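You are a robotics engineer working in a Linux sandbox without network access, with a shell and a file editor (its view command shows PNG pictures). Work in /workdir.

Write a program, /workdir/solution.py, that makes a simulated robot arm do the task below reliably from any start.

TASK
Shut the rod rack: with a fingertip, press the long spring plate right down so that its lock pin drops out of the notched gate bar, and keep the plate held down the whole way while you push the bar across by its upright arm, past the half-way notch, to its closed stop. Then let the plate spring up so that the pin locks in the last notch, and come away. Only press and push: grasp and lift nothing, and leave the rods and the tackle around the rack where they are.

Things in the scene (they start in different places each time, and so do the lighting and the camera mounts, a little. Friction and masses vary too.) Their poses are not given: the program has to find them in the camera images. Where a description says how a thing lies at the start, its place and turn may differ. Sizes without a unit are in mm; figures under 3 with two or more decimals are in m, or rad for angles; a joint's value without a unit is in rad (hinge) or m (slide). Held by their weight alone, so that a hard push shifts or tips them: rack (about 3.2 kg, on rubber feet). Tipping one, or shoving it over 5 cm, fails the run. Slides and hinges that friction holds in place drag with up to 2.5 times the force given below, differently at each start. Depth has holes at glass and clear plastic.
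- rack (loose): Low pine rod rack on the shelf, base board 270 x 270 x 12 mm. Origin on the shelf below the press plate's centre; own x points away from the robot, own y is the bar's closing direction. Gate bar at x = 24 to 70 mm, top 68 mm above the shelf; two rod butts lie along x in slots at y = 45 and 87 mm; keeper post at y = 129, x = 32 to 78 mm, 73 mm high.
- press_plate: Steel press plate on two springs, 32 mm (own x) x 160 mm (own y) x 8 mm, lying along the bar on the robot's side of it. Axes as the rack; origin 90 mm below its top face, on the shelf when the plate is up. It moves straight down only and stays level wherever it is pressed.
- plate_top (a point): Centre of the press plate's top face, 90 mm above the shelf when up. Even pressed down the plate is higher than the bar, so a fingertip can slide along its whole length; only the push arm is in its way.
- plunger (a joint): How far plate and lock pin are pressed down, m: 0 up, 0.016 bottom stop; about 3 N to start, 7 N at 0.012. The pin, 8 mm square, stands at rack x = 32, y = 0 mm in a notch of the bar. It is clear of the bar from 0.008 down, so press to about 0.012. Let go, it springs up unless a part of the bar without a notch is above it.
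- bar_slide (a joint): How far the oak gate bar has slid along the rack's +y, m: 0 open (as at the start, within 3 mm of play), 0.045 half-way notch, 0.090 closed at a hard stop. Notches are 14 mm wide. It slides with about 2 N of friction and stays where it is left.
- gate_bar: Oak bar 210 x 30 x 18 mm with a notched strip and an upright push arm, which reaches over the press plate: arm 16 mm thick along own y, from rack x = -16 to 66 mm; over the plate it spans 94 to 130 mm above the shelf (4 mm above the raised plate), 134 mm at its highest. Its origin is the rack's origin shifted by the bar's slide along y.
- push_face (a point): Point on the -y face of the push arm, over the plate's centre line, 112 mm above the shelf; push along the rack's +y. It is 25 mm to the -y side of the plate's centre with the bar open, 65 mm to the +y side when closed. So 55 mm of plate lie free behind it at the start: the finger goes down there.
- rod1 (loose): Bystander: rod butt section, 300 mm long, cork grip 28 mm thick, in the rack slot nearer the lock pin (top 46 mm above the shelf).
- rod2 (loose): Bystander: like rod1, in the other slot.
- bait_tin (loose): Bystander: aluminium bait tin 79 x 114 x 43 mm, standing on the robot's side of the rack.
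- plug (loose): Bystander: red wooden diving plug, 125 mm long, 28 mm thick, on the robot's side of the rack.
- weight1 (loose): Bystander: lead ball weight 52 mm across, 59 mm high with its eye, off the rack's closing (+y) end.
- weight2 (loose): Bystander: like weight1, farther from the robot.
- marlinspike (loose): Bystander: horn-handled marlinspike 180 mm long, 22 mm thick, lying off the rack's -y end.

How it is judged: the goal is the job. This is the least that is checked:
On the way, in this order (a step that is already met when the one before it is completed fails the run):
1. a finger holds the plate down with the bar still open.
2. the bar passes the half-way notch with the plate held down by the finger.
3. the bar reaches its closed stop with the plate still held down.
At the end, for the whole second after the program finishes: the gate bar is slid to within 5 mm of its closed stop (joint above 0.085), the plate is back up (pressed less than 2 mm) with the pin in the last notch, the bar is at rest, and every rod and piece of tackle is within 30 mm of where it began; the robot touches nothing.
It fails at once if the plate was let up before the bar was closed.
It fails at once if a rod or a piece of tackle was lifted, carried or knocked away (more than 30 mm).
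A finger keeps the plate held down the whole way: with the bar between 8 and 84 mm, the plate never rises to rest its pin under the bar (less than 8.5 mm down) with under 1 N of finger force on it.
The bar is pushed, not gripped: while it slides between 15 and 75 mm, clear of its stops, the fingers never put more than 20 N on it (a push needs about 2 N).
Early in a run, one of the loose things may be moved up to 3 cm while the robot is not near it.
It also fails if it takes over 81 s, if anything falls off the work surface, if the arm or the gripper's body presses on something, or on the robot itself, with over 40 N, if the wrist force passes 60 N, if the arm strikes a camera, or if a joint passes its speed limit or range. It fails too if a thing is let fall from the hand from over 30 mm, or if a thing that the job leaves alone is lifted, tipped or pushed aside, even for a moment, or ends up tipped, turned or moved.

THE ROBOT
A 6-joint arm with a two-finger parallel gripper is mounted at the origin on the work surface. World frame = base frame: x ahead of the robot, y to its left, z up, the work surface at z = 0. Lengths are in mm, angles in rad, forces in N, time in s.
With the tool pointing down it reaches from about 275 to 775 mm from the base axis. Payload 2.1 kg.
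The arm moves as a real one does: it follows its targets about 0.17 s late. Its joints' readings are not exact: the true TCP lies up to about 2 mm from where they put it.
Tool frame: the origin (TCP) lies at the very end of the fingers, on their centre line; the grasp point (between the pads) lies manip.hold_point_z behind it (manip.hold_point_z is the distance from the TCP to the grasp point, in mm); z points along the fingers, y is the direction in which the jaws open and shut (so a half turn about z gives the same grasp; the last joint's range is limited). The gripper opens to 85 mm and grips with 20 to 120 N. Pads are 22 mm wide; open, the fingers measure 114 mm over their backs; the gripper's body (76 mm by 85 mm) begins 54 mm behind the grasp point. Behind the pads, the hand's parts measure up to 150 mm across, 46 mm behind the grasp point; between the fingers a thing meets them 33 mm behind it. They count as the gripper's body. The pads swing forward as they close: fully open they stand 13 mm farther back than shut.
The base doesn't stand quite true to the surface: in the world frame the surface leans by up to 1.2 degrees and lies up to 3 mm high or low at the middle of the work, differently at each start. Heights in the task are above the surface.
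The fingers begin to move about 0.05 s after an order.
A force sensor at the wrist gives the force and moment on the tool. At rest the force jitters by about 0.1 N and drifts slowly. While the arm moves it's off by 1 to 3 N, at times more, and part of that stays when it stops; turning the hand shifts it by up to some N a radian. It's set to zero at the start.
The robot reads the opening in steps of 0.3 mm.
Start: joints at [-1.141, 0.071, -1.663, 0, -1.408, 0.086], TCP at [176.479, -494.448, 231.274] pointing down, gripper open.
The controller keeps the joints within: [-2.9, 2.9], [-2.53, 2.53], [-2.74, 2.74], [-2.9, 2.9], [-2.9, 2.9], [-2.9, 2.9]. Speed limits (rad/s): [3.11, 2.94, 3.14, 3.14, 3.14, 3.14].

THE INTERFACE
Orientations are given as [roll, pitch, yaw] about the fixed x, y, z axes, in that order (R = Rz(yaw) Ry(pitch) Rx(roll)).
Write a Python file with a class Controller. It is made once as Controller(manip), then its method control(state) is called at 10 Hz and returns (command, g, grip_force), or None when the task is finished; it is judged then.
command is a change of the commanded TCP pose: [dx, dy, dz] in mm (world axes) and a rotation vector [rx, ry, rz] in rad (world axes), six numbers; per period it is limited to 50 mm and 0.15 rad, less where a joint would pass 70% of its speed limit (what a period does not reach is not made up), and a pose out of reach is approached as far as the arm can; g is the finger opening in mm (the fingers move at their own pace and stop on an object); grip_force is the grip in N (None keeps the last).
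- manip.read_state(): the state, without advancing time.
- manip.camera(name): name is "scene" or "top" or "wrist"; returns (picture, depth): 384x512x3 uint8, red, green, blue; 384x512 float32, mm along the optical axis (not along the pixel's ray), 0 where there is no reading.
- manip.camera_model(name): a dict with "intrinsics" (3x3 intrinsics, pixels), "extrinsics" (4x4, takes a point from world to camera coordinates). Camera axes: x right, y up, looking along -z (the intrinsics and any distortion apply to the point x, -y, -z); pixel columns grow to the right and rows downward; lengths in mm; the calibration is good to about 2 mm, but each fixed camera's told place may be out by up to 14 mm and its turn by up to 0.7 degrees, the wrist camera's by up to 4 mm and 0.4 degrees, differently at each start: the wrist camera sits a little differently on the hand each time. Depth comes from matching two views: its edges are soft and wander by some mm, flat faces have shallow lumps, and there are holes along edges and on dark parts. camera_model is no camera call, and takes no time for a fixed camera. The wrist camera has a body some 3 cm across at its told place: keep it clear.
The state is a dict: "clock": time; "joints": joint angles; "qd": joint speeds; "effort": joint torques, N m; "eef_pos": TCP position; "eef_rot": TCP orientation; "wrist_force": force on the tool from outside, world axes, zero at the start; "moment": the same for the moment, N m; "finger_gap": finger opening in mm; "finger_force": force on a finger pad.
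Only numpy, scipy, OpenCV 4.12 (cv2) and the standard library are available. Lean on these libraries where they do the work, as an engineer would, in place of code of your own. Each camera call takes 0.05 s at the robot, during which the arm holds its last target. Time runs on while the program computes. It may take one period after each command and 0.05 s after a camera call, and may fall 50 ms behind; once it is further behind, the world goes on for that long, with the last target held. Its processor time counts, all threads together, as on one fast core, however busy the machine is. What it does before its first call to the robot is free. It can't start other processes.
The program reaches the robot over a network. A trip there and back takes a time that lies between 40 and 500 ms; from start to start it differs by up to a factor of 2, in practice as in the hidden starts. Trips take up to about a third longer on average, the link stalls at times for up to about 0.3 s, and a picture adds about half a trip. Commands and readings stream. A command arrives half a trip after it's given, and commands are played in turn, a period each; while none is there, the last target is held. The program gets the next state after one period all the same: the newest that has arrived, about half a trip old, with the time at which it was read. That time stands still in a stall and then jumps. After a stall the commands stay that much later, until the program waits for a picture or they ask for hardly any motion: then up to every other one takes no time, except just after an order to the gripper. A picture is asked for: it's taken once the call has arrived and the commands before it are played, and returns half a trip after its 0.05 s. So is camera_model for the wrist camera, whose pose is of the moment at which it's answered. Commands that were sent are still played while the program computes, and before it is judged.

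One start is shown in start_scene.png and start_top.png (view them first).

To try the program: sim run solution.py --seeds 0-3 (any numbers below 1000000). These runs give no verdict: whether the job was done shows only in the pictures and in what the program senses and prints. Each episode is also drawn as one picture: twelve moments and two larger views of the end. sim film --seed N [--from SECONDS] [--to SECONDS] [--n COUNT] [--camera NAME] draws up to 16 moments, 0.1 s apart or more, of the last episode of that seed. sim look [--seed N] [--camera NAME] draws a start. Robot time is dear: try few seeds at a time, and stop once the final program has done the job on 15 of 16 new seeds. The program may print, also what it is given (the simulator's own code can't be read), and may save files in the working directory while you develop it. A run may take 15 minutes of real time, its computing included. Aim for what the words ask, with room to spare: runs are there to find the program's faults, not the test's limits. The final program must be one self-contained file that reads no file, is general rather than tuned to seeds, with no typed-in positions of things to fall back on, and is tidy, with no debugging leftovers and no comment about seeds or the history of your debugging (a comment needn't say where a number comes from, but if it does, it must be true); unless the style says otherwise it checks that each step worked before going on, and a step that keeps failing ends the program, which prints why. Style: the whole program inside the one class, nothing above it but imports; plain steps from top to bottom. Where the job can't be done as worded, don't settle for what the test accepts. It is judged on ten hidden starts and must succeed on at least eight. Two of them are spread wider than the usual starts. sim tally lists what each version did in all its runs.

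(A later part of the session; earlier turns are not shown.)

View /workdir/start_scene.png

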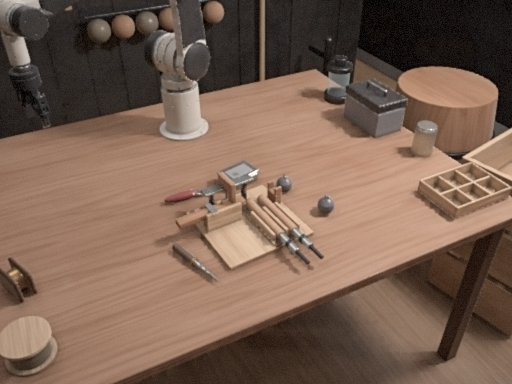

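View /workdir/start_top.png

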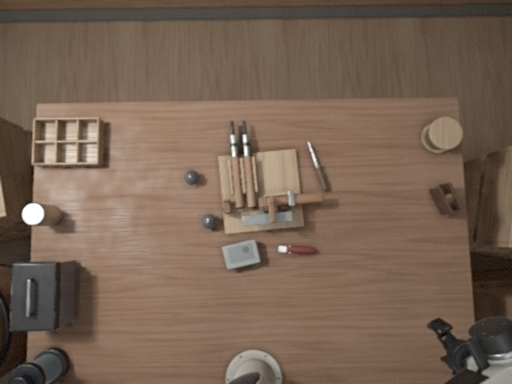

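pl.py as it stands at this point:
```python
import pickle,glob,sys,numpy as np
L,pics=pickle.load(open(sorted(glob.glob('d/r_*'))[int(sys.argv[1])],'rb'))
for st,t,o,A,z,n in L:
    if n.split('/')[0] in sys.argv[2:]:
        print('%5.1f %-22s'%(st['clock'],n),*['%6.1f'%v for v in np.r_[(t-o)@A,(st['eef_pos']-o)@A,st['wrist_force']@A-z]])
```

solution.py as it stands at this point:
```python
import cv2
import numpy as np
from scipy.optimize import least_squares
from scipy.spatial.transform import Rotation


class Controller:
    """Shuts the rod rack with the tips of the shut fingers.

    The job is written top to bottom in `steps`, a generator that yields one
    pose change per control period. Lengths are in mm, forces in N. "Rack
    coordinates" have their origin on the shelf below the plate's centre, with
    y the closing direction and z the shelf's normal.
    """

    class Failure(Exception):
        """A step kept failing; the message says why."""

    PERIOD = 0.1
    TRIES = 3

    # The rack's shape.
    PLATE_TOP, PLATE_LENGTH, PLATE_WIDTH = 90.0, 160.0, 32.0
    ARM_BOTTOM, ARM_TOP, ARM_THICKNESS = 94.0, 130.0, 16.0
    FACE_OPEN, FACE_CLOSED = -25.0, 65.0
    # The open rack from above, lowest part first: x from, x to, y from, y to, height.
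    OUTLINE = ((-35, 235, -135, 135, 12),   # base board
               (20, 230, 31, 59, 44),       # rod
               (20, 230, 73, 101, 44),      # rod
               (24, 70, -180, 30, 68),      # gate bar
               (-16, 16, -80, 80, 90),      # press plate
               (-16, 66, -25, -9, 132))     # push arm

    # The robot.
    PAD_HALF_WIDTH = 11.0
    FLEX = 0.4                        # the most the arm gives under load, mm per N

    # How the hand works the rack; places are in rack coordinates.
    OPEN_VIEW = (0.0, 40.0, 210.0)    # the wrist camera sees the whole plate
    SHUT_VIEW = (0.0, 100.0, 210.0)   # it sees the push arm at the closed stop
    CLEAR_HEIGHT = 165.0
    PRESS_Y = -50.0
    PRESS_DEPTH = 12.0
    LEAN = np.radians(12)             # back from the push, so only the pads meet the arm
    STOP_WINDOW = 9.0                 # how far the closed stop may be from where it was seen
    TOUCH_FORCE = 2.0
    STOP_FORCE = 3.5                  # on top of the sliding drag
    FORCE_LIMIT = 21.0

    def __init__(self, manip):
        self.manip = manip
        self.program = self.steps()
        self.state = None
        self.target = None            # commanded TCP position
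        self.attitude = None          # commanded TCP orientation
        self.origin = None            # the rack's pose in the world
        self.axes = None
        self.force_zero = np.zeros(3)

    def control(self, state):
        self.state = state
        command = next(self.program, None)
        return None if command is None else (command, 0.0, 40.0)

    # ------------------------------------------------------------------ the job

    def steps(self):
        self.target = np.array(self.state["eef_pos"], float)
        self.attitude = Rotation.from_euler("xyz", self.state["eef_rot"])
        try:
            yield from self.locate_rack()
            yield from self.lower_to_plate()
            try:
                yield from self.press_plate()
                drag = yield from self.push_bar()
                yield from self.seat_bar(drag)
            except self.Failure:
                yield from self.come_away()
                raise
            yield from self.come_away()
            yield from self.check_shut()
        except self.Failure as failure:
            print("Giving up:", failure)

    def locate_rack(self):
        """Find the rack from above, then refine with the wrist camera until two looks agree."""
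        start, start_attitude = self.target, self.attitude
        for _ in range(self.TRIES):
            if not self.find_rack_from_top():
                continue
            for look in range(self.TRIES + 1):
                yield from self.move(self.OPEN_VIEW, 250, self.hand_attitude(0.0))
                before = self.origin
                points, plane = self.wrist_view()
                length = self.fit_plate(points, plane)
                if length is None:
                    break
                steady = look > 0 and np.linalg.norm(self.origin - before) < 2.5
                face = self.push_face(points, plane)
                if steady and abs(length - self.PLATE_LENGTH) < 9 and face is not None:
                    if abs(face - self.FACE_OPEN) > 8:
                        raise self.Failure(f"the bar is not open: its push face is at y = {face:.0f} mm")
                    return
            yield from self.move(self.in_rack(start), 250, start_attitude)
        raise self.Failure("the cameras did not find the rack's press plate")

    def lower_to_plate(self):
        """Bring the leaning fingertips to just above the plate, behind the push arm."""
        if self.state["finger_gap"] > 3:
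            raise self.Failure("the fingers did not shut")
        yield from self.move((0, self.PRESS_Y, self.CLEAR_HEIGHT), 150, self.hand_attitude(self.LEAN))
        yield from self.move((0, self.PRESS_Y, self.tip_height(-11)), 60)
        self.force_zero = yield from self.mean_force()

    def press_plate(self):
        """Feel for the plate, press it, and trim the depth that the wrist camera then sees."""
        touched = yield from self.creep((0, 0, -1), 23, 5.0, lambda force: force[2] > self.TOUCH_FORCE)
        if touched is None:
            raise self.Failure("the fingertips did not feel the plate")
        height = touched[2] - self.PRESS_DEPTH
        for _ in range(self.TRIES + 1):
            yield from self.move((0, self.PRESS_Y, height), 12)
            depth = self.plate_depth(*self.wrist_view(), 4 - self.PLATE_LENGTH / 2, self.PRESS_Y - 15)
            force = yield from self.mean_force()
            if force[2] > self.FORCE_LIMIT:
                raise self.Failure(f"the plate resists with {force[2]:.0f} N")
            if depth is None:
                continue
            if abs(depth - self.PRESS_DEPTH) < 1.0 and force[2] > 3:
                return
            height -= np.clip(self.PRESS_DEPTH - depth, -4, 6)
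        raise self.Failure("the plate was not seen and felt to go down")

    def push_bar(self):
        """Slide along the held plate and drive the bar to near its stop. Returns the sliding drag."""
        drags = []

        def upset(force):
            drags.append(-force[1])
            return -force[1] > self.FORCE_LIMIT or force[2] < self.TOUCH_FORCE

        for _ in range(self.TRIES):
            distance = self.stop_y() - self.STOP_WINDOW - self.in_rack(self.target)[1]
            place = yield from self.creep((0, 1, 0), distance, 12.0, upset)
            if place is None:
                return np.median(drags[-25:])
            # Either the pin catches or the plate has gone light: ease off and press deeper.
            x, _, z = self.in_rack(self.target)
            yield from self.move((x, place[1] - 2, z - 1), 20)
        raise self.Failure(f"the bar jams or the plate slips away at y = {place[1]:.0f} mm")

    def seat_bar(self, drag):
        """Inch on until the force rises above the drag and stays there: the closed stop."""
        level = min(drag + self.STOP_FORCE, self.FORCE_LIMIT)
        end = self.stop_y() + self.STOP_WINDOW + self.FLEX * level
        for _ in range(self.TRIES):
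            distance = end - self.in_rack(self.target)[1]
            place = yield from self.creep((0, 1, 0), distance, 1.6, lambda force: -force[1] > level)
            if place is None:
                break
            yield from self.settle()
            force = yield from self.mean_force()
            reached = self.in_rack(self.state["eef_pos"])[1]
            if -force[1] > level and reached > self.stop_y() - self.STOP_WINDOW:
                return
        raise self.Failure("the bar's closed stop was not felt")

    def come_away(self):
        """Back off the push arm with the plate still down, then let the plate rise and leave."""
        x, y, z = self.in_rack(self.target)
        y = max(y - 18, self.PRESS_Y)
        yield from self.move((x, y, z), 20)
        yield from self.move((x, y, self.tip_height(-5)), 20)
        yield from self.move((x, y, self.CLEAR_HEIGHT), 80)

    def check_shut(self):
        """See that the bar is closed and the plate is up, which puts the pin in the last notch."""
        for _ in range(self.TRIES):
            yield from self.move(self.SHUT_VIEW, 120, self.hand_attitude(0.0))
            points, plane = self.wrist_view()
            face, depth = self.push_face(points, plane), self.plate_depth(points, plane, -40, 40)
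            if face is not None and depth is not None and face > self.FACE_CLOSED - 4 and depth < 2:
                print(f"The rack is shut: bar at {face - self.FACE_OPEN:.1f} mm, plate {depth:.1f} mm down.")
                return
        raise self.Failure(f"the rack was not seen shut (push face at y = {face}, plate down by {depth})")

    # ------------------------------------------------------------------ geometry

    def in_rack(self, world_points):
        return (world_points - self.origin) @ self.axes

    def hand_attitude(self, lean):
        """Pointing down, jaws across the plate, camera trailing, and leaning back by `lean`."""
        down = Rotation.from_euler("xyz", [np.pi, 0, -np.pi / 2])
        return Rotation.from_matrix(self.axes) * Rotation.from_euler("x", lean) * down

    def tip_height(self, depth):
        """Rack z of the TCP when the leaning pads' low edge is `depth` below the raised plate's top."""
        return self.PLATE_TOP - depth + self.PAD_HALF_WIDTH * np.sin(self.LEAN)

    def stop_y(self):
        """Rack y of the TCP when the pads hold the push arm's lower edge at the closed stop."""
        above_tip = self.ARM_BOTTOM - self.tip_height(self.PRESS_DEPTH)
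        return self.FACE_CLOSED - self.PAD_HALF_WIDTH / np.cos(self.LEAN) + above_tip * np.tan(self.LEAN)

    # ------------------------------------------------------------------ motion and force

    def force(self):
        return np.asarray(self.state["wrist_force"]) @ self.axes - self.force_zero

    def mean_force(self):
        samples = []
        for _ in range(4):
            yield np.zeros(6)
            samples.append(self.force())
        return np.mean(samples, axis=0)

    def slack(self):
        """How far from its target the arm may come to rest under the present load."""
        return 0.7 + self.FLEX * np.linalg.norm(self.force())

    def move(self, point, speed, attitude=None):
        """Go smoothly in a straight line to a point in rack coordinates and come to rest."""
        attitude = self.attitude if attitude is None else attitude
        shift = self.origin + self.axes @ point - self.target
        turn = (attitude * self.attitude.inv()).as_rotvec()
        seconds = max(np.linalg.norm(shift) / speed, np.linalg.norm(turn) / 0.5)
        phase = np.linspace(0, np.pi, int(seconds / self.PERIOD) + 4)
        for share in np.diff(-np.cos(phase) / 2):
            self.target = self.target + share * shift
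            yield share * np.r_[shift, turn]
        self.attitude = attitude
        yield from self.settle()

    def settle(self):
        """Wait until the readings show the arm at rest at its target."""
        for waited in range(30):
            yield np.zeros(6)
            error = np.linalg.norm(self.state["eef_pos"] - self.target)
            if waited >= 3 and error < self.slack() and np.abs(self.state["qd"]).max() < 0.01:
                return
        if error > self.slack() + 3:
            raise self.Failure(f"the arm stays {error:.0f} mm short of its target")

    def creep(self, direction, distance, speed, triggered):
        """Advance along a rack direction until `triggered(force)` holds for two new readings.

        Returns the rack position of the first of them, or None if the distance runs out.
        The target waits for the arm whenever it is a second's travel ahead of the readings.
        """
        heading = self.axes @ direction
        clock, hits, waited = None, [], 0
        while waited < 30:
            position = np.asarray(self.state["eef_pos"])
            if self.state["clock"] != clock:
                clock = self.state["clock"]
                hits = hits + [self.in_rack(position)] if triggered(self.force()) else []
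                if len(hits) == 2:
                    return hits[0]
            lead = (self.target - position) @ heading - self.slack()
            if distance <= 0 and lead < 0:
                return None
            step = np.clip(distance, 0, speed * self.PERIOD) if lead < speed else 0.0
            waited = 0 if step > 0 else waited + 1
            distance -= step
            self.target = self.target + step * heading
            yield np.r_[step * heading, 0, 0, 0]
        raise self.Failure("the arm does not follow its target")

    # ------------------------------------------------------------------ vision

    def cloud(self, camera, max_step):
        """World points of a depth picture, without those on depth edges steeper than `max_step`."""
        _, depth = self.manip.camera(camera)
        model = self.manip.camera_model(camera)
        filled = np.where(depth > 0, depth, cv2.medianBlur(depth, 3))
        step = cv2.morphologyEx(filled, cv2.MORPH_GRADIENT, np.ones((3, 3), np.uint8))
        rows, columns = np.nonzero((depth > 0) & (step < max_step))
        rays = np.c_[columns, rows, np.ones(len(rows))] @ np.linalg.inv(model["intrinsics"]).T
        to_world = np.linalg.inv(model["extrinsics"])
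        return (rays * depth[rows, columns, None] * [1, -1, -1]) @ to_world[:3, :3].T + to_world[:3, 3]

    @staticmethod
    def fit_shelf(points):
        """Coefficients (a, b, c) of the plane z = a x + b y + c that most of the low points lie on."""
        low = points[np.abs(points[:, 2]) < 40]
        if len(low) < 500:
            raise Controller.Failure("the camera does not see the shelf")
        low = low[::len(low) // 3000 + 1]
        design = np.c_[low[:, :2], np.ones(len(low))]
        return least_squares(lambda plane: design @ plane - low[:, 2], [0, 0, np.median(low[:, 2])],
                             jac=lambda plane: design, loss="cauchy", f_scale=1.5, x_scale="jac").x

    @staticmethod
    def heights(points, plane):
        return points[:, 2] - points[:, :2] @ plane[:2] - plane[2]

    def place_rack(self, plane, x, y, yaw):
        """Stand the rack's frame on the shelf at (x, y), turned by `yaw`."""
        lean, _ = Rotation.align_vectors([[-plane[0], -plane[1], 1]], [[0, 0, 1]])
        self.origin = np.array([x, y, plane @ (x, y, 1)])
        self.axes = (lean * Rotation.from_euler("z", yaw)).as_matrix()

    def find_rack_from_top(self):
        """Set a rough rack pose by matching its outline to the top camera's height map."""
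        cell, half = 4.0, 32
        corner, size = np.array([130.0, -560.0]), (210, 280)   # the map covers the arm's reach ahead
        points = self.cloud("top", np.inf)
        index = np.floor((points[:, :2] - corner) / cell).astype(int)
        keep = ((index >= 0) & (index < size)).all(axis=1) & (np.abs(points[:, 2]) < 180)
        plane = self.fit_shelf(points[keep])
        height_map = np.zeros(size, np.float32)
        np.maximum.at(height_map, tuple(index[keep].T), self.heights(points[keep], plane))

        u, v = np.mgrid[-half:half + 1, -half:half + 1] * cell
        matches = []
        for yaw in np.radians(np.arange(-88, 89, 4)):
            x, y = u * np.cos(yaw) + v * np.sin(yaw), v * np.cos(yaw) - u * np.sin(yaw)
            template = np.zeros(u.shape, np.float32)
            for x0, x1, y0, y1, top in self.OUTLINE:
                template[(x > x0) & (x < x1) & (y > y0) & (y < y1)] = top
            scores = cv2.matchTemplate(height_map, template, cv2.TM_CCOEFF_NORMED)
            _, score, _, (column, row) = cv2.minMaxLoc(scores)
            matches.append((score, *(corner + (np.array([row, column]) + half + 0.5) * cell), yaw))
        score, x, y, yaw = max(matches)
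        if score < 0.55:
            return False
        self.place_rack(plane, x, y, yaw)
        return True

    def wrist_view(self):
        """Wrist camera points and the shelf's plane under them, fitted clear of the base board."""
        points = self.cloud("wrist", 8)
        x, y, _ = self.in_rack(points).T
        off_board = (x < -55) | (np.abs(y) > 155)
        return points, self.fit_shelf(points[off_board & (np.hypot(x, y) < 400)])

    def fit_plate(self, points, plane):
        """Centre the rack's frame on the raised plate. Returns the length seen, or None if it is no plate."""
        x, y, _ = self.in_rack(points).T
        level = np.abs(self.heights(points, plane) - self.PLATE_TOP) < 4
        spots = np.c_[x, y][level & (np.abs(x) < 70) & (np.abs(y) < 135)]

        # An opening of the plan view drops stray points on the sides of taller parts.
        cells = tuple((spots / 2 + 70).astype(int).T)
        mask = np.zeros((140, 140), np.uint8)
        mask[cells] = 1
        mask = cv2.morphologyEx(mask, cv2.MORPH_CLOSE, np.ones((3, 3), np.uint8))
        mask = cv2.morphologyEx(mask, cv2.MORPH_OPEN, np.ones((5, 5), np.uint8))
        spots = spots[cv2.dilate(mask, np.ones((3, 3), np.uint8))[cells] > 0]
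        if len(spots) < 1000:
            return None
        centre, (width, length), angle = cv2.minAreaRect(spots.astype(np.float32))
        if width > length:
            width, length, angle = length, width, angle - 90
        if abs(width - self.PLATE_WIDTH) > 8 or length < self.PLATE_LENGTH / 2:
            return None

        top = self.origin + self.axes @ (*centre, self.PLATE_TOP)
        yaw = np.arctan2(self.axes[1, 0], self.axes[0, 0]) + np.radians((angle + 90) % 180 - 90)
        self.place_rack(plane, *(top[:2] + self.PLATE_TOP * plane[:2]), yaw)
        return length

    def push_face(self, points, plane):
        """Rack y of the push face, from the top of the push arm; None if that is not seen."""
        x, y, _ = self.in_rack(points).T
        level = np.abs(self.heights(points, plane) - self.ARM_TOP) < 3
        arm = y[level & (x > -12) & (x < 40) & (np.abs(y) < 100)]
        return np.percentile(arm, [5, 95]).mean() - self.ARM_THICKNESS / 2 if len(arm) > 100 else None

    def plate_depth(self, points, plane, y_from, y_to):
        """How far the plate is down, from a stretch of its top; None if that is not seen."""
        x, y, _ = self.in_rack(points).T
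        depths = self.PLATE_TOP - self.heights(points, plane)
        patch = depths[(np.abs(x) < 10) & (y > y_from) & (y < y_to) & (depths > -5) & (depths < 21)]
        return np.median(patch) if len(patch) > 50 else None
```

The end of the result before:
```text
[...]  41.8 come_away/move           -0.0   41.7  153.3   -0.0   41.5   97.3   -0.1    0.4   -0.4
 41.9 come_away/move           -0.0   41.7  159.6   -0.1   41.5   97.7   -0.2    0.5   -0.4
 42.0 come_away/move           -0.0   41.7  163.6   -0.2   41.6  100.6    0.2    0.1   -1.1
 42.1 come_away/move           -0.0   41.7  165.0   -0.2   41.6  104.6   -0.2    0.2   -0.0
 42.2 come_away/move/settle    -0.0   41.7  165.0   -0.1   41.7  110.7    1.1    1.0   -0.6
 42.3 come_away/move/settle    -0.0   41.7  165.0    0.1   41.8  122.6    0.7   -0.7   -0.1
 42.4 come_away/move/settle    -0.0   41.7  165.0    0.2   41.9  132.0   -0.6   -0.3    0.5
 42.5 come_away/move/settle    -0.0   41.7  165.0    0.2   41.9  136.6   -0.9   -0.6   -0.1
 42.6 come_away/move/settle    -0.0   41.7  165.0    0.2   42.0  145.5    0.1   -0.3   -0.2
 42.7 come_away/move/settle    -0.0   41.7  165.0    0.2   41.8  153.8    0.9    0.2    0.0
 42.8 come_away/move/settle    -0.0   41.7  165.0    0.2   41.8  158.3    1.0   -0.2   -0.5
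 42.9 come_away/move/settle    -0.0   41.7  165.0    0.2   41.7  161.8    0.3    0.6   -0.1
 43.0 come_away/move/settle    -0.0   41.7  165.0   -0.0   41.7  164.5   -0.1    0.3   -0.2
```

```bash
cd /workdir; cat > sh.py <<'E'
import pickle,glob,sys,numpy as np,cv2
def ortho(p,o,A,z):
    im=p[1][0];m=p[2];x,y=np.mgrid[-200:260:.5,-160:200:.5]
    W=np.stack([x,y,x*0+z],-1)@A.T+o;C=W@m['extrinsics'][:3,:3].T+m['extrinsics'][:3,3];K=m['intrinsics']
    return cv2.remap(im,(K[0,0]*C[...,0]/-C[...,2]+K[0,2]).astype('f4'),(K[1,1]*C[...,1]/C[...,2]+K[1,2]).astype('f4'),cv2.INTER_CUBIC)
def edge(p,o,A,z,xs,ys):
    I=ortho(p,o,A,z).astype('f4')
    return I[(xs[0]+200)*2:(xs[1]+200)*2,(ys[0]+160)*2:(ys[1]+160)*2]
for f in sorted(glob.glob('d/r_*'))[-int(sys.argv[1]):]:
    L,pics=pickle.load(open(f,'rb'));o,A=L[-1][2:4];w=[p for p in pics if p[0]=='wrist'];a,b=w[1],w[-1];out=[]
    for z,xs,ys in((12,(110,200),(-45,15)),(0,(-190,-60),(-70,0)),(44,(90,170),(30,100))):
        I=edge(a,o,A,z,(xs[0]-6,xs[1]+6),(ys[0]-6,ys[1]+6));J=edge(b,o,A,z,xs,ys)
        hp=lambda X:(X-cv2.GaussianBlur(X,(0,0),10)) 
        _,s,_,l=cv2.minMaxLoc(cv2.matchTemplate(hp(I),hp(J),cv2.TM_CCOEFF_NORMED));out.append((z,(12-l[1])/2,(12-l[0])/2,round(s,2)))
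    print(out)
cv2.imwrite('d/a.png',np.vstack([np.hstack([p[1][0][...,::-1] for p in (w[1],w[2],w[-1])])]))
E
python3 sh.py 2; python3 pl.py -2 seat_bar | tail -22; ls -la d
```

View /workdir/d/a.png

View /workdir/pics/film_6_0.png

```text
[(12, 3.5, 0.0, 0.83), (0, -2.0, -6.0, 0.77), (44, -0.5, 0.5, 0.93)]
[(12, -0.5, 0.0, 0.77), (0, -0.5, -2.0, 0.9), (44, 0.0, 1.5, 0.9)]
 30.6 seat_bar/creep            0.0   55.7   79.1    0.1   52.4   79.0   -0.8  -11.3    6.6
 30.7 seat_bar/creep            0.0   55.8   79.1    0.1   52.6   79.0   -0.9  -11.1    6.3
 30.8 seat_bar/creep            0.0   56.0   79.1    0.1   52.8   79.0   -0.7  -11.0    6.2
 30.9 seat_bar/creep            0.0   56.1   79.1    0.1   52.9   79.0   -0.6  -10.8    6.3
 31.0 seat_bar/creep            0.0   56.3   79.1    0.1   53.1   79.0   -0.9  -11.0    6.3
 31.1 seat_bar/creep            0.0   56.5   79.1    0.1   53.2   79.0   -0.7  -11.1    6.4
 31.2 seat_bar/creep            0.0   56.6   79.1    0.1   53.4   79.0   -0.7  -11.1    6.5
 31.3 seat_bar/creep            0.0   56.8   79.1    0.1   53.6   79.0   -0.8  -11.3    6.5
 31.4 seat_bar/creep            0.0   56.9   79.1    0.1   53.7   79.0   -1.0  -11.4    6.5
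 31.5 seat_bar/creep            0.0   57.1   79.1    0.1   53.9   79.0   -0.9  -11.2    6.8
 31.6 seat_bar/creep            0.0   57.3   79.1    0.1   54.0   79.0   -1.1  -11.0    6.3
 31.7 seat_bar/creep            0.0   57.4   79.1    0.1   54.1   79.0   -1.2  -11.3    6.2
 31.8 seat_bar/creep            0.0   57.6   79.1    0.1   54.2   79.0   -1.0  -12.6    6.6
 31.9 seat_bar/creep            0.0   57.7   79.1    0.1   54.3   79.0   -1.6  -15.2    6.3
 32.0 seat_bar/settle           0.0   57.7   79.1    0.1   54.4   79.0   -1.6  -15.7    6.7
 32.1 seat_bar/settle           0.0   57.7   79.1    0.1   54.4   79.0   -1.7  -16.5    6.9
 32.2 seat_bar/settle           0.0   57.7   79.1    0.1   54.4   79.0   -2.0  -17.2    7.0
 32.3 seat_bar/settle           0.0   57.7   79.1    0.1   54.5   78.9   -2.3  -18.1    7.1
 32.4 seat_bar/mean_force       0.0   57.7   79.1    0.1   54.5   79.0   -2.0  -18.5    7.1
 32.5 seat_bar/mean_force       0.0   57.7   79.1    0.1   54.5   79.0   -2.2  -19.3    7.1
 32.6 seat_bar/mean_force       0.0   57.7   79.1    0.1   54.5   79.0   -2.2  -19.6    7.1
 32.7 seat_bar/mean_force       0.0   57.7   79.1    0.1   54.5   79.0   -2.4  -19.9    7.1
total 36588
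drwxr-xr-x 2 agent agent    4096 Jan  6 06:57 .
drwxr-xr-x 4 agent agent    4096 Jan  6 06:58 ..
-rw-r--r-- 1 agent agent  923407 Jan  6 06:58 a.png
-rw-r--r-- 1 agent agent 4130702 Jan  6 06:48 p0_17992180988.pk
-rw-r--r-- 1 agent agent 5547689 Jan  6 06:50 p1_17992182457.pk
-rw-r--r-- 1 agent agent 5546018 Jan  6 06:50 p1_17992182494.pk
-rw-r--r-- 1 agent agent 7083789 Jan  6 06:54 r_17992184660.pk
-rw-r--r-- 1 agent agent 7096607 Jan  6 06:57 r_17992186512.pk
-rw-r--r-- 1 agent agent 7114208 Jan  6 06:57 r_17992186577.pk
```

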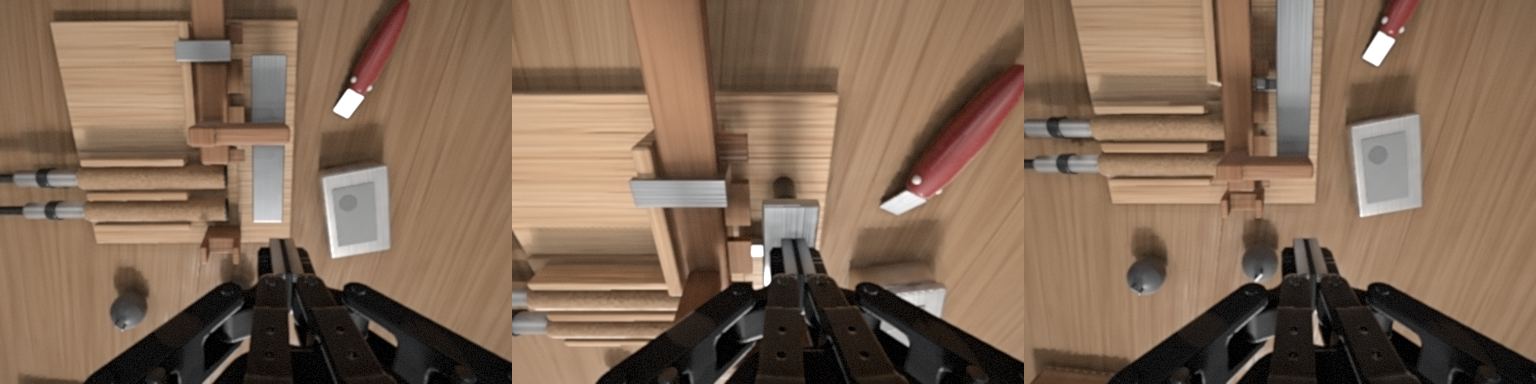

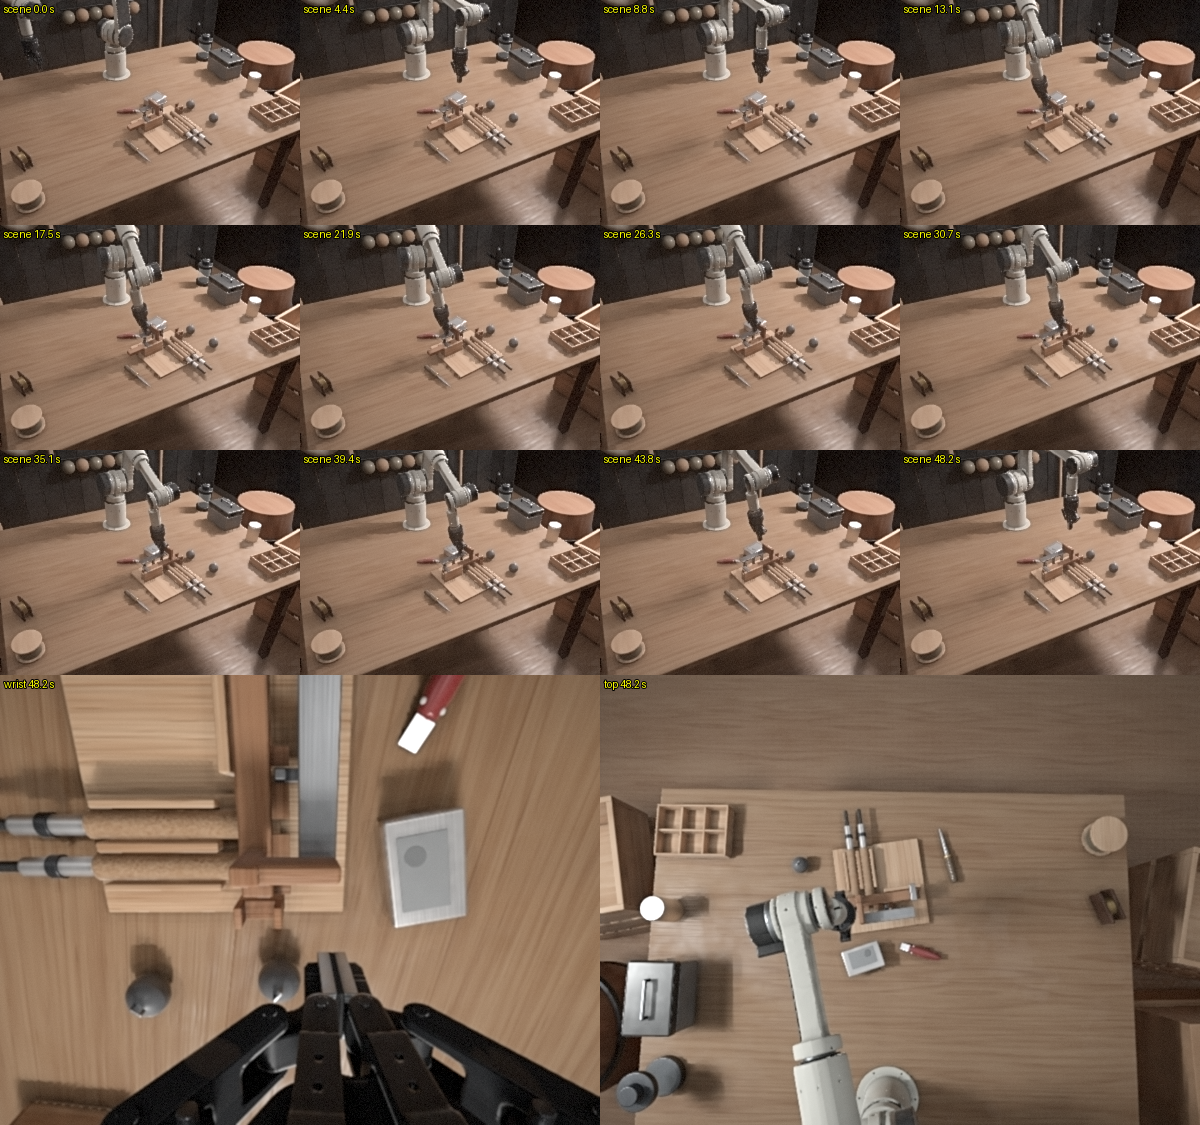

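```bash
cd /workdir; python3 - <<'E'
s=open('solution.py').read()
s=s.replace("STOP_FORCE = 3.5 ","STOP_FORCE = 3.0 ").replace("distance, 1.6,","distance, 1.2,")
s=s.replace("if -force[1] > level and reached >","if -force[1] > level - 1 and reached >")
s=s.replace("    @staticmethod\n    def fit_shelf(points):","    def fit_shelf(self, points):").replace("Controller.Failure","self.Failure")
open('solution.py','w').write(s)
E
cat > off.py <<'E'
import pickle,glob,numpy as np
from solution import *
rng=np.random.default_rng(0)
for f in sorted(glob.glob('d/r_*')):
    L,pics=pickle.load(open(f,'rb'));o,A=L[-1][2:4];p=[p for p in pics if p[0]=='wrist'][1]
    class M:
        camera=lambda s,n:p[1]
        camera_model=lambda s,n:p[2]
    c=Controller(M());e=[]
    for i in range(20):
        a=rng.uniform(0,6.3);c.origin=o+[45*np.cos(a),45*np.sin(a),rng.uniform(-15,15)];c.axes=A@Rotation.from_euler('z',rng.uniform(-.2,.2)).as_matrix()
        l=c.fit_plate(*c.wrist_view());e.append((l or 0,np.linalg.norm(c.origin-o),abs(np.degrees(np.arcsin(c.axes[:,0]@A[:,1])))))
    print(np.min(e,0).round(1),np.max(e,0).round(1))
E
python3 off.py; cat solution.py wrap.txt > dev.py; sim run dev.py --seeds 2-5; python3 sh.py 4
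```

```text
[157.4   0.3   0. ] [157.4   0.7   0.3]
[158.3   0.    0. ] [159.    0.5   0.3]
[157.2   0.    0. ] [157.2   0.2   0. ]
seed 2: ran (46.19 s, 0.33 s of it while the program computed)
  peaks (forces smoothed over 0.04 s; joint_speed as a share of its limit): {'wrist_N': 20.66, 'joint_speed': 0.3}
  printed:
    plate 155.88235473632812 [513.8 -45.   -1.4] 2.2
    face -23.31002216283743
    plate 156.4193572998047 [514.5 -44.7  -1.4] 1.4
    face -23.380838045342657
    depth 11.668335522970736
    face 64.5042801192938
    depth -0.021012367244338748
    The rack is shut: bar at 89.5 mm, plate -0.0 mm down.
    push_bar t 18.4 Fy med/min -11.1 -12.1 Fz 6.2 8.6 z 79.1 80.0 y end 39.8 j6 1.38
    seat_bar t 27.0 Fy med/min -11.5 -18.4 Fz 7.1 8.3 z 79.1 79.1 y end 54.7 j6 1.41
seed 3: ran (45.05 s, 0.53 s of it while the program computed)
  peaks (forces smoothed over 0.04 s; joint_speed as a share of its limit): {'wrist_N': 19.51, 'joint_speed': 0.3}
  printed:
    plate 157.81687927246094 [445.8 -19.8  -4.4] 19.1
    face -24.97146173335984
    plate 157.22630310058594 [445.3 -19.7  -4.3] 19.0
    face -25.31401511767589
    depth 11.445972702116123
    face 64.11744345000756
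    depth -0.2021479267397126
    The rack is shut: bar at 89.1 mm, plate -0.2 mm down.
    push_bar t 16.7 Fy med/min -11.7 -12.4 Fz 5.3 7.3 z 78.6 79.2 y end 41.2 j6 1.13
    seat_bar t 25.0 Fy med/min -11.9 -18.4 Fz 4.8 5.8 z 78.5 78.6 y end 57.0 j6 1.16
seed 4: ran (53.12 s, 1.45 s of it while the program computed)
  peaks (forces smoothed over 0.04 s; joint_speed as a share of its limit): {'wrist_N': 22.06, 'joint_speed': 0.35}
  printed:
    plate 155.98585510253906 [570.6  38.9  -1.3] -15.0
    face -23.438263778052534
    plate 157.2843475341797 [570.4  39.1  -1.3] -15.1
    face -23.631687859215422
    depth 11.388755436947562
    face 64.3704907449183
    depth -0.25307002829326564
    The rack is shut: bar at 89.4 mm, plate -0.3 mm down.
    push_bar t 21.2 Fy med/min -10.0 -10.9 Fz 6.2 8.3 z 82.9 83.9 y end 40.4 j6 1.84
    seat_bar t 29.9 Fy med/min -10.2 -18.7 Fz 6.2 10.7 z 82.7 82.9 y end 57.8 j6 1.88
seed 5: ran (48.67 s, 1.25 s of it while the program computed)
  peaks (forces smoothed over 0.04 s; joint_speed as a share of its limit): {'wrist_N': 20.36, 'joint_speed': 0.35}
  printed:
    plate 157.3369140625 [641.   50.9  -2.6] -29.2
    face -25.69015312967599
    plate 156.9499053955078 [641.   50.2  -2.4] -29.3
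    face -25.190180725598825
    depth 11.346963139152919
    face 64.12076120957636
    depth -0.25027824441005464
    The rack is shut: bar at 89.1 mm, plate -0.3 mm down.
    push_bar t 17.5 Fy med/min -10.0 -11.2 Fz 6.1 9.0 z 81.1 82.3 y end 41.8 j6 2.1
    seat_bar t 25.9 Fy med/min -10.2 -16.8 Fz 7.1 10.5 z 80.9 81.1 y end 59.9 j6 2.13
seed 2 drawn, picture: /workdir/pics/film_10_2.png
seed 3 drawn, picture: /workdir/pics/film_10_3.png
seed 4 drawn, picture: /workdir/pics/film_10_4.png
seed 5 drawn, picture: /workdir/pics/film_10_5.png
4 run
[(12, 4.0, -1.0, 0.82), (0, -0.5, -3.0, 0.88), (44, -0.5, 0.5, 0.95)]
[(12, -3.0, 0.0, 0.83), (0, -0.5, -6.0, 0.82), (44, -0.5, 0.5, 0.95)]
[(12, -1.5, 0.5, 0.84), (0, -1.0, -2.0, 0.88), (44, -0.5, 1.0, 0.9)]
[(12, -0.5, 0.0, 0.85), (0, 0.0, -2.5, 0.9), (44, -0.5, 0.5, 0.91)]
```

```bash
cd /workdir; sed -i 's/or force\[2\] < self.TOUCH_FORCE/or force[2] < self.LIGHT_FORCE/; s/^    TOUCH_FORCE = 2.0$/    TOUCH_FORCE = 2.0\n    LIGHT_FORCE = 1.0                 # under this, the plate is no longer held/' solution.py
cp wrap.txt wrap2.txt; cat >> wrap2.txt <<'E'
    def come_away(s):
        print('at stop:',end=' '); s.plate_depth(*s.wrist_view(),15,40)
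        yield from _C.come_away(s)
        print('free force',s.force().round(1))
E
cat solution.py wrap2.txt > dev.py; sim run dev.py --seeds 3-4
```

```text
seed 3: ran (46.14 s, 0.17 s of it while the program computed)
  peaks (forces smoothed over 0.04 s; joint_speed as a share of its limit): {'wrist_N': 19.42, 'joint_speed': 0.3}
  printed:
    plate 157.0457000732422 [445.6 -19.2  -4.4] 18.7
    face -25.605150297860355
    plate 156.80349731445312 [445.7 -20.2  -4.3] 19.1
    face -24.85514440313443
    depth 11.479265324405084
    at stop: depth 11.549725244740344
    free force [-0.1 -0.1 -0.4]
    face 64.70649843635861
    depth -0.19377776817468373
    The rack is shut: bar at 89.7 mm, plate -0.2 mm down.
    push_bar t 16.3 Fy med/min -11.8 -12.6 Fz 4.9 7.1 z 78.5 79.1 y end 41.3 j6 1.13
    seat_bar t 24.7 Fy med/min -12.1 -18.6 Fz 4.2 5.4 z 78.5 78.6 y end 57.6 j6 1.16
seed 4: ran (52.92 s, 0.12 s of it while the program computed)
  peaks (forces smoothed over 0.04 s; joint_speed as a share of its limit): {'wrist_N': 21.09, 'joint_speed': 0.33}
  printed:
    plate 158.42156982421875 [570.5  40.1  -1.3] -15.1
    face -24.54923250392126
    plate 156.72528076171875 [570.9  39.1  -1.4] -14.8
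    face -23.759587599524895
    depth 11.4926945026275
    at stop: depth 12.301114737575965
    free force [ 0.2 -0.4 -0.6]
    face 64.14990296770549
    depth -0.24139339826059114
    The rack is shut: bar at 89.1 mm, plate -0.2 mm down.
    push_bar t 19.6 Fy med/min -10.2 -11.2 Fz 6.1 7.8 z 83.0 84.0 y end 40.8 j6 1.84
    seat_bar t 28.3 Fy med/min -10.7 -18.0 Fz 6.3 10.2 z 82.8 83.0 y end 57.6 j6 1.87
seed 3 drawn, picture: /workdir/pics/film_12_3.png
seed 4 drawn, picture: /workdir/pics/film_12_4.png
2 run
```

```bash
cd /workdir; sim run solution.py --seeds 100-107
```

```text
seed 100: ran (47.26 s, 0.35 s of it while the program computed)
  peaks (forces smoothed over 0.04 s; joint_speed as a share of its limit): {'wrist_N': 22.96, 'joint_speed': 0.39}
  printed:
    The rack is shut: bar at 89.0 mm, plate -0.2 mm down.
seed 101: ran (45.83 s, 0.26 s of it while the program computed)
  peaks (forces smoothed over 0.04 s; joint_speed as a share of its limit): {'wrist_N': 19.57, 'joint_speed': 0.27}
  printed:
    The rack is shut: bar at 88.7 mm, plate -0.0 mm down.
seed 102: ran (47.2 s, 0.2 s of it while the program computed)
  peaks (forces smoothed over 0.04 s; joint_speed as a share of its limit): {'wrist_N': 23.04, 'joint_speed': 0.37}
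  printed:
    The rack is shut: bar at 89.9 mm, plate -0.4 mm down.
seed 103: ran (46.43 s, 0.29 s of it while the program computed)
  peaks (forces smoothed over 0.04 s; joint_speed as a share of its limit): {'wrist_N': 19.18, 'joint_speed': 0.37}
  printed:
    The rack is shut: bar at 89.2 mm, plate -0.1 mm down.
seed 104: ran (45.8 s, 0.18 s of it while the program computed)
  peaks (forces smoothed over 0.04 s; joint_speed as a share of its limit): {'wrist_N': 23.1, 'joint_speed': 0.38}
  printed:
    The rack is shut: bar at 89.8 mm, plate -0.2 mm down.
seed 105: ran (49.67 s, 0.26 s of it while the program computed)
  peaks (forces smoothed over 0.04 s; joint_speed as a share of its limit): {'wrist_N': 23.07, 'joint_speed': 0.36}
  printed:
    The rack is shut: bar at 89.0 mm, plate -0.4 mm down.
seed 106: ran (48.2 s, 0.2 s of it while the program computed)
  peaks (forces smoothed over 0.04 s; joint_speed as a share of its limit): {'wrist_N': 22.01, 'joint_speed': 0.27}
  printed:
    The rack is shut: bar at 89.3 mm, plate -0.2 mm down.
seed 107: ran (53.73 s, 0.09 s of it while the program computed)
  peaks (forces smoothed over 0.04 s; joint_speed as a share of its limit): {'wrist_N': 20.09, 'joint_speed': 0.3}
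  printed:
    The rack is shut: bar at 90.0 mm, plate -0.1 mm down.
seed 100 drawn, picture: /workdir/pics/film_20_100.png
seed 101 drawn, picture: /workdir/pics/film_20_101.png
seed 102 drawn, picture: /workdir/pics/film_20_102.png
seed 103 drawn, picture: /workdir/pics/film_20_103.png
seed 104 drawn, picture: /workdir/pics/film_20_104.png
seed 105 drawn, picture: /workdir/pics/film_20_105.png
seed 106 drawn, picture: /workdir/pics/film_20_106.png
seed 107 drawn, picture: /workdir/pics/film_20_107.png
8 run
```

```bash
cd /workdir; sim run solution.py --seeds 108-115 | grep -v drawn; sim tally; python3 -c "
import cv2,glob,numpy as np
I=[cv2.imread(glob.glob(f'pics/film_*_{s}.png')[0]) for s in range(100,116)]
W=[cv2.resize(i[675:,:600],(400,300),interpolation=cv2.INTER_AREA) for i in I]
cv2.imwrite('d/a.png',np.vstack([np.hstack(W[k:k+4]) for k in range(0,16,4)]))
W=[np.hstack([cv2.resize(i[:225,:300],(400,300))[80:260,100:330],cv2.resize(i[450:675,900:],(400,300))[80:260,100:330]]) for i in I]
cv2.imwrite('d/b.png',np.vstack([np.hstack(W[k:k+4]) for k in range(0,16,4)]))"
```

View /workdir/d/a.png

View /workdir/d/b.png

```text
seed 108: ran (49.43 s, 0.15 s of it while the program computed)
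  peaks (forces smoothed over 0.04 s; joint_speed as a share of its limit): {'wrist_N': 19.61, 'joint_speed': 0.3}
  printed:
    The rack is shut: bar at 88.9 mm, plate -0.2 mm down.
seed 109: ran (48.98 s, 0.21 s of it while the program computed)
  peaks (forces smoothed over 0.04 s; joint_speed as a share of its limit): {'wrist_N': 22.97, 'joint_speed': 0.4}
  printed:
    The rack is shut: bar at 89.6 mm, plate -0.4 mm down.
seed 110: ran (48.42 s, 0.21 s of it while the program computed)
  peaks (forces smoothed over 0.04 s; joint_speed as a share of its limit): {'wrist_N': 21.09, 'joint_speed': 0.28}
  printed:
    The rack is shut: bar at 89.8 mm, plate -0.3 mm down.
seed 111: ran (47.03 s, 0.12 s of it while the program computed)
  peaks (forces smoothed over 0.04 s; joint_speed as a share of its limit): {'wrist_N': 17.82, 'joint_speed': 0.24}
  printed:
    The rack is shut: bar at 89.6 mm, plate -0.2 mm down.
seed 112: ran (49.11 s, 0.17 s of it while the program computed)
  peaks (forces smoothed over 0.04 s; joint_speed as a share of its limit): {'wrist_N': 17.44, 'joint_speed': 0.32}
  printed:
    The rack is shut: bar at 88.3 mm, plate -0.1 mm down.
seed 113: ran (49.4 s, 0.16 s of it while the program computed)
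  peaks (forces smoothed over 0.04 s; joint_speed as a share of its limit): {'wrist_N': 19.43, 'joint_speed': 0.26}
  printed:
    The rack is shut: bar at 88.4 mm, plate -0.1 mm down.
seed 114: ran (49.31 s, 0.16 s of it while the program computed)
  peaks (forces smoothed over 0.04 s; joint_speed as a share of its limit): {'wrist_N': 19.99, 'joint_speed': 0.27}
  printed:
    The rack is shut: bar at 89.8 mm, plate -0.4 mm down.
seed 115: ran (50.06 s, 0.14 s of it while the program computed)
  peaks (forces smoothed over 0.04 s; joint_speed as a share of its limit): {'wrist_N': 18.37, 'joint_speed': 0.31}
  printed:
    The rack is shut: bar at 88.7 mm, plate -0.4 mm down.
8 run
version 1, probe.py: 1 runs, on seeds 0; peak wrist force 0 N, highest fall 0 mm, largest shift of a thing to be left alone 0 mm
version 2, probe.py: 2 runs, on seeds 4-5; peak wrist force 1 N, highest fall 0 mm, largest shift of a thing to be left alone 0 mm
version 3, dev.py: 1 runs, on seeds 0; peak wrist force 15 N, highest fall 0 mm, largest shift of a thing to be left alone 0 mm
version 4, dev.py: 2 runs, on seeds 0-1; peak wrist force 21 N, highest fall 0 mm, largest shift of a thing to be left alone 1 mm
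version 5, dev.py: 4 runs, on seeds 2-5; peak wrist force 22 N, highest fall 0 mm, largest shift of a thing to be left alone 0 mm
version 6, dev.py: 2 runs, on seeds 3-4; peak wrist force 21 N, highest fall 0 mm, largest shift of a thing to be left alone 0 mm
version 7, solution.py as it stands: 16 runs, on seeds 100-115; peak wrist force 23 N, highest fall 0 mm, largest shift of a thing to be left alone 0 mm
```

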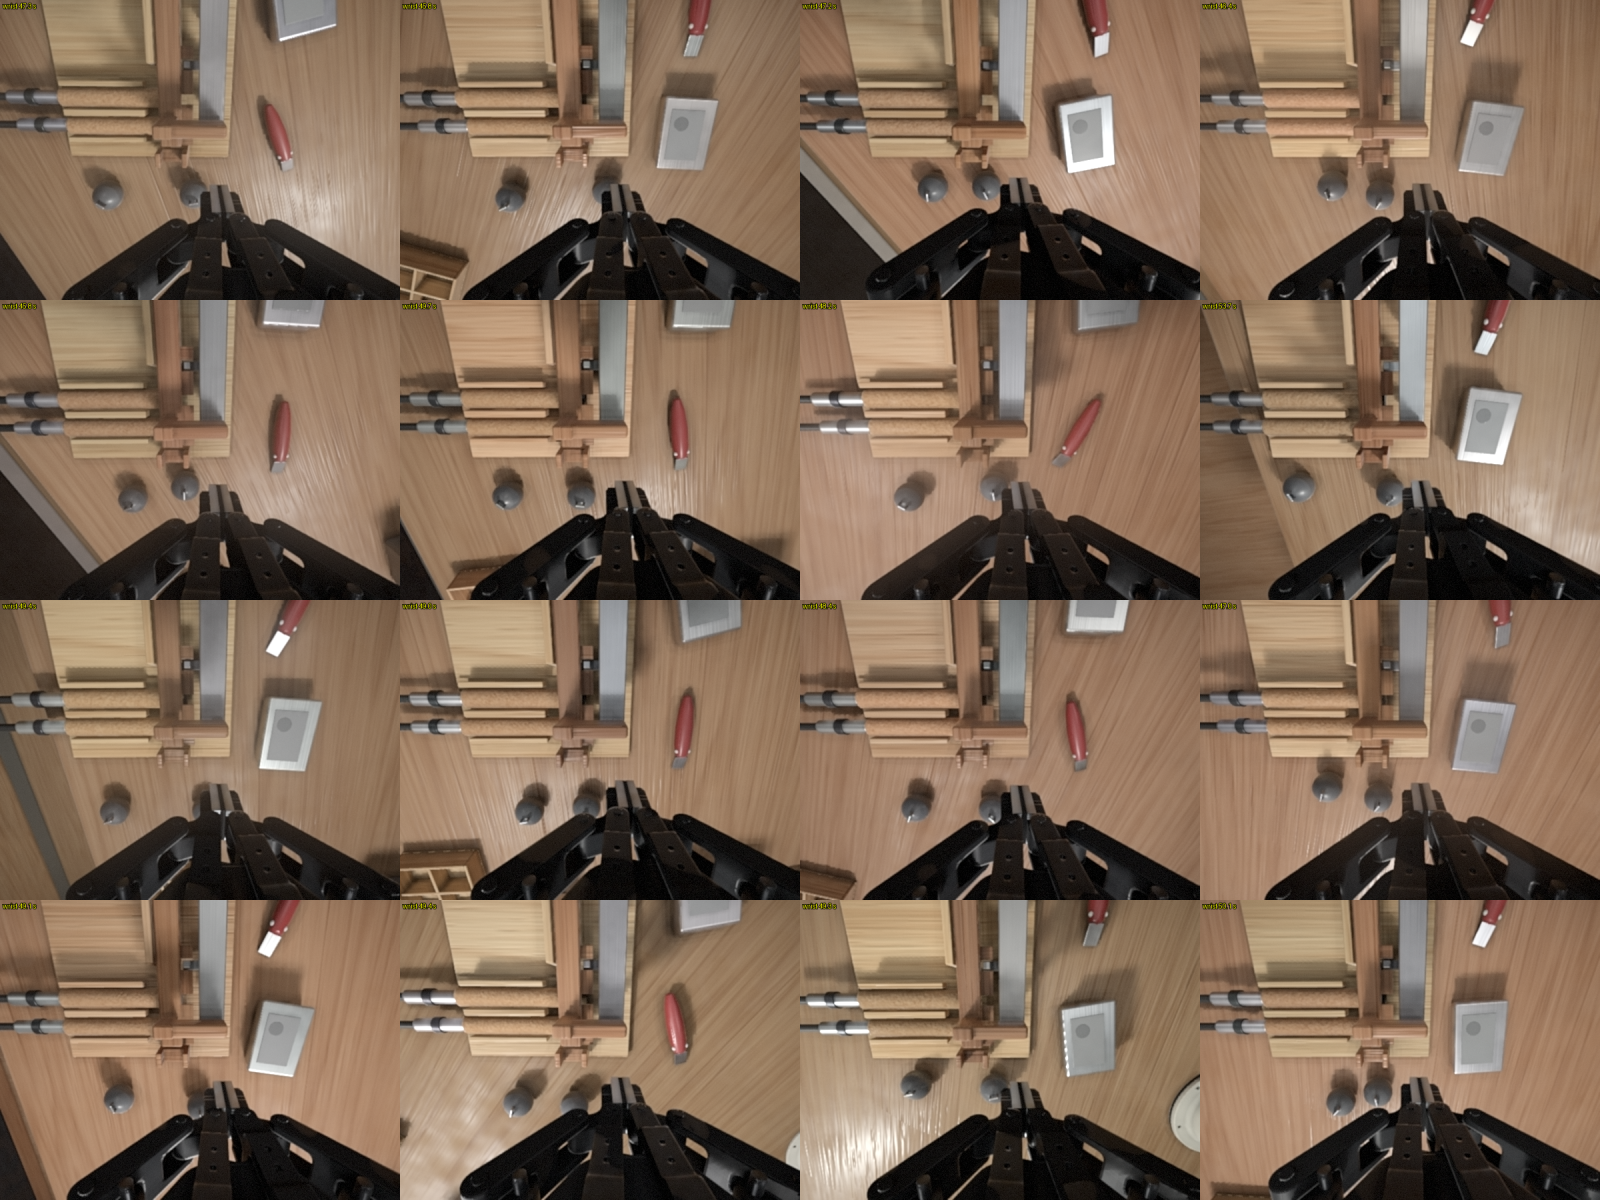

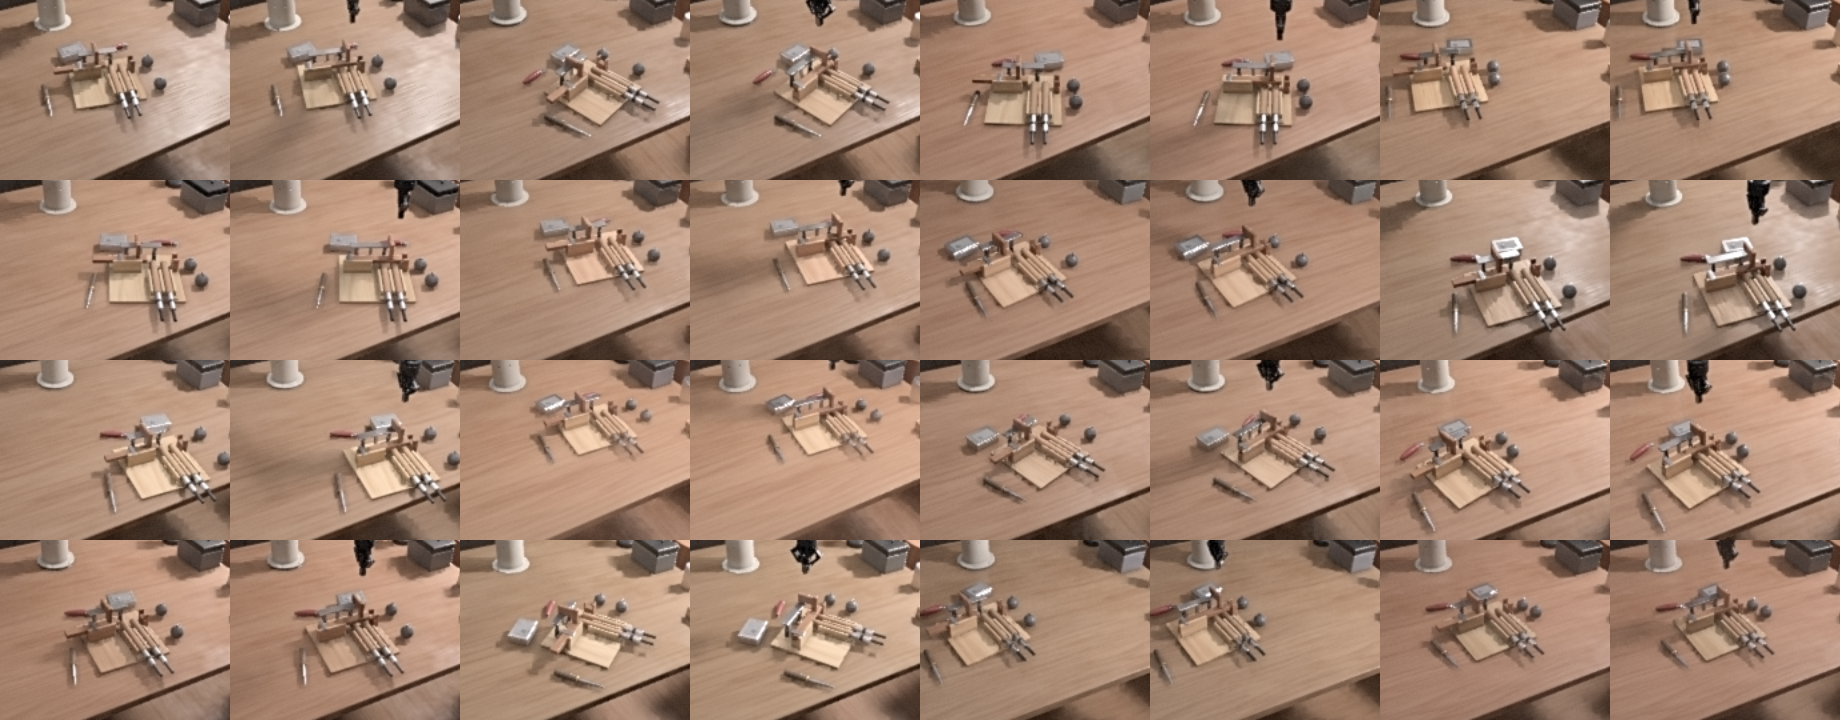

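```bash
cd /workdir; rm -rf d dev.py probe.py wrap*.txt v*.py pl.py sh.py off.py __pycache__; grep -n "print\|seed\|open(" solution.py; ls
```

```text
84:            print("Giving up:", failure)
184:                print(f"The rack is shut: bar at {face - self.FACE_OPEN:.1f} mm, plate {depth:.1f} mm down.")
pics
solution.py
start_scene.png
start_top.png
```

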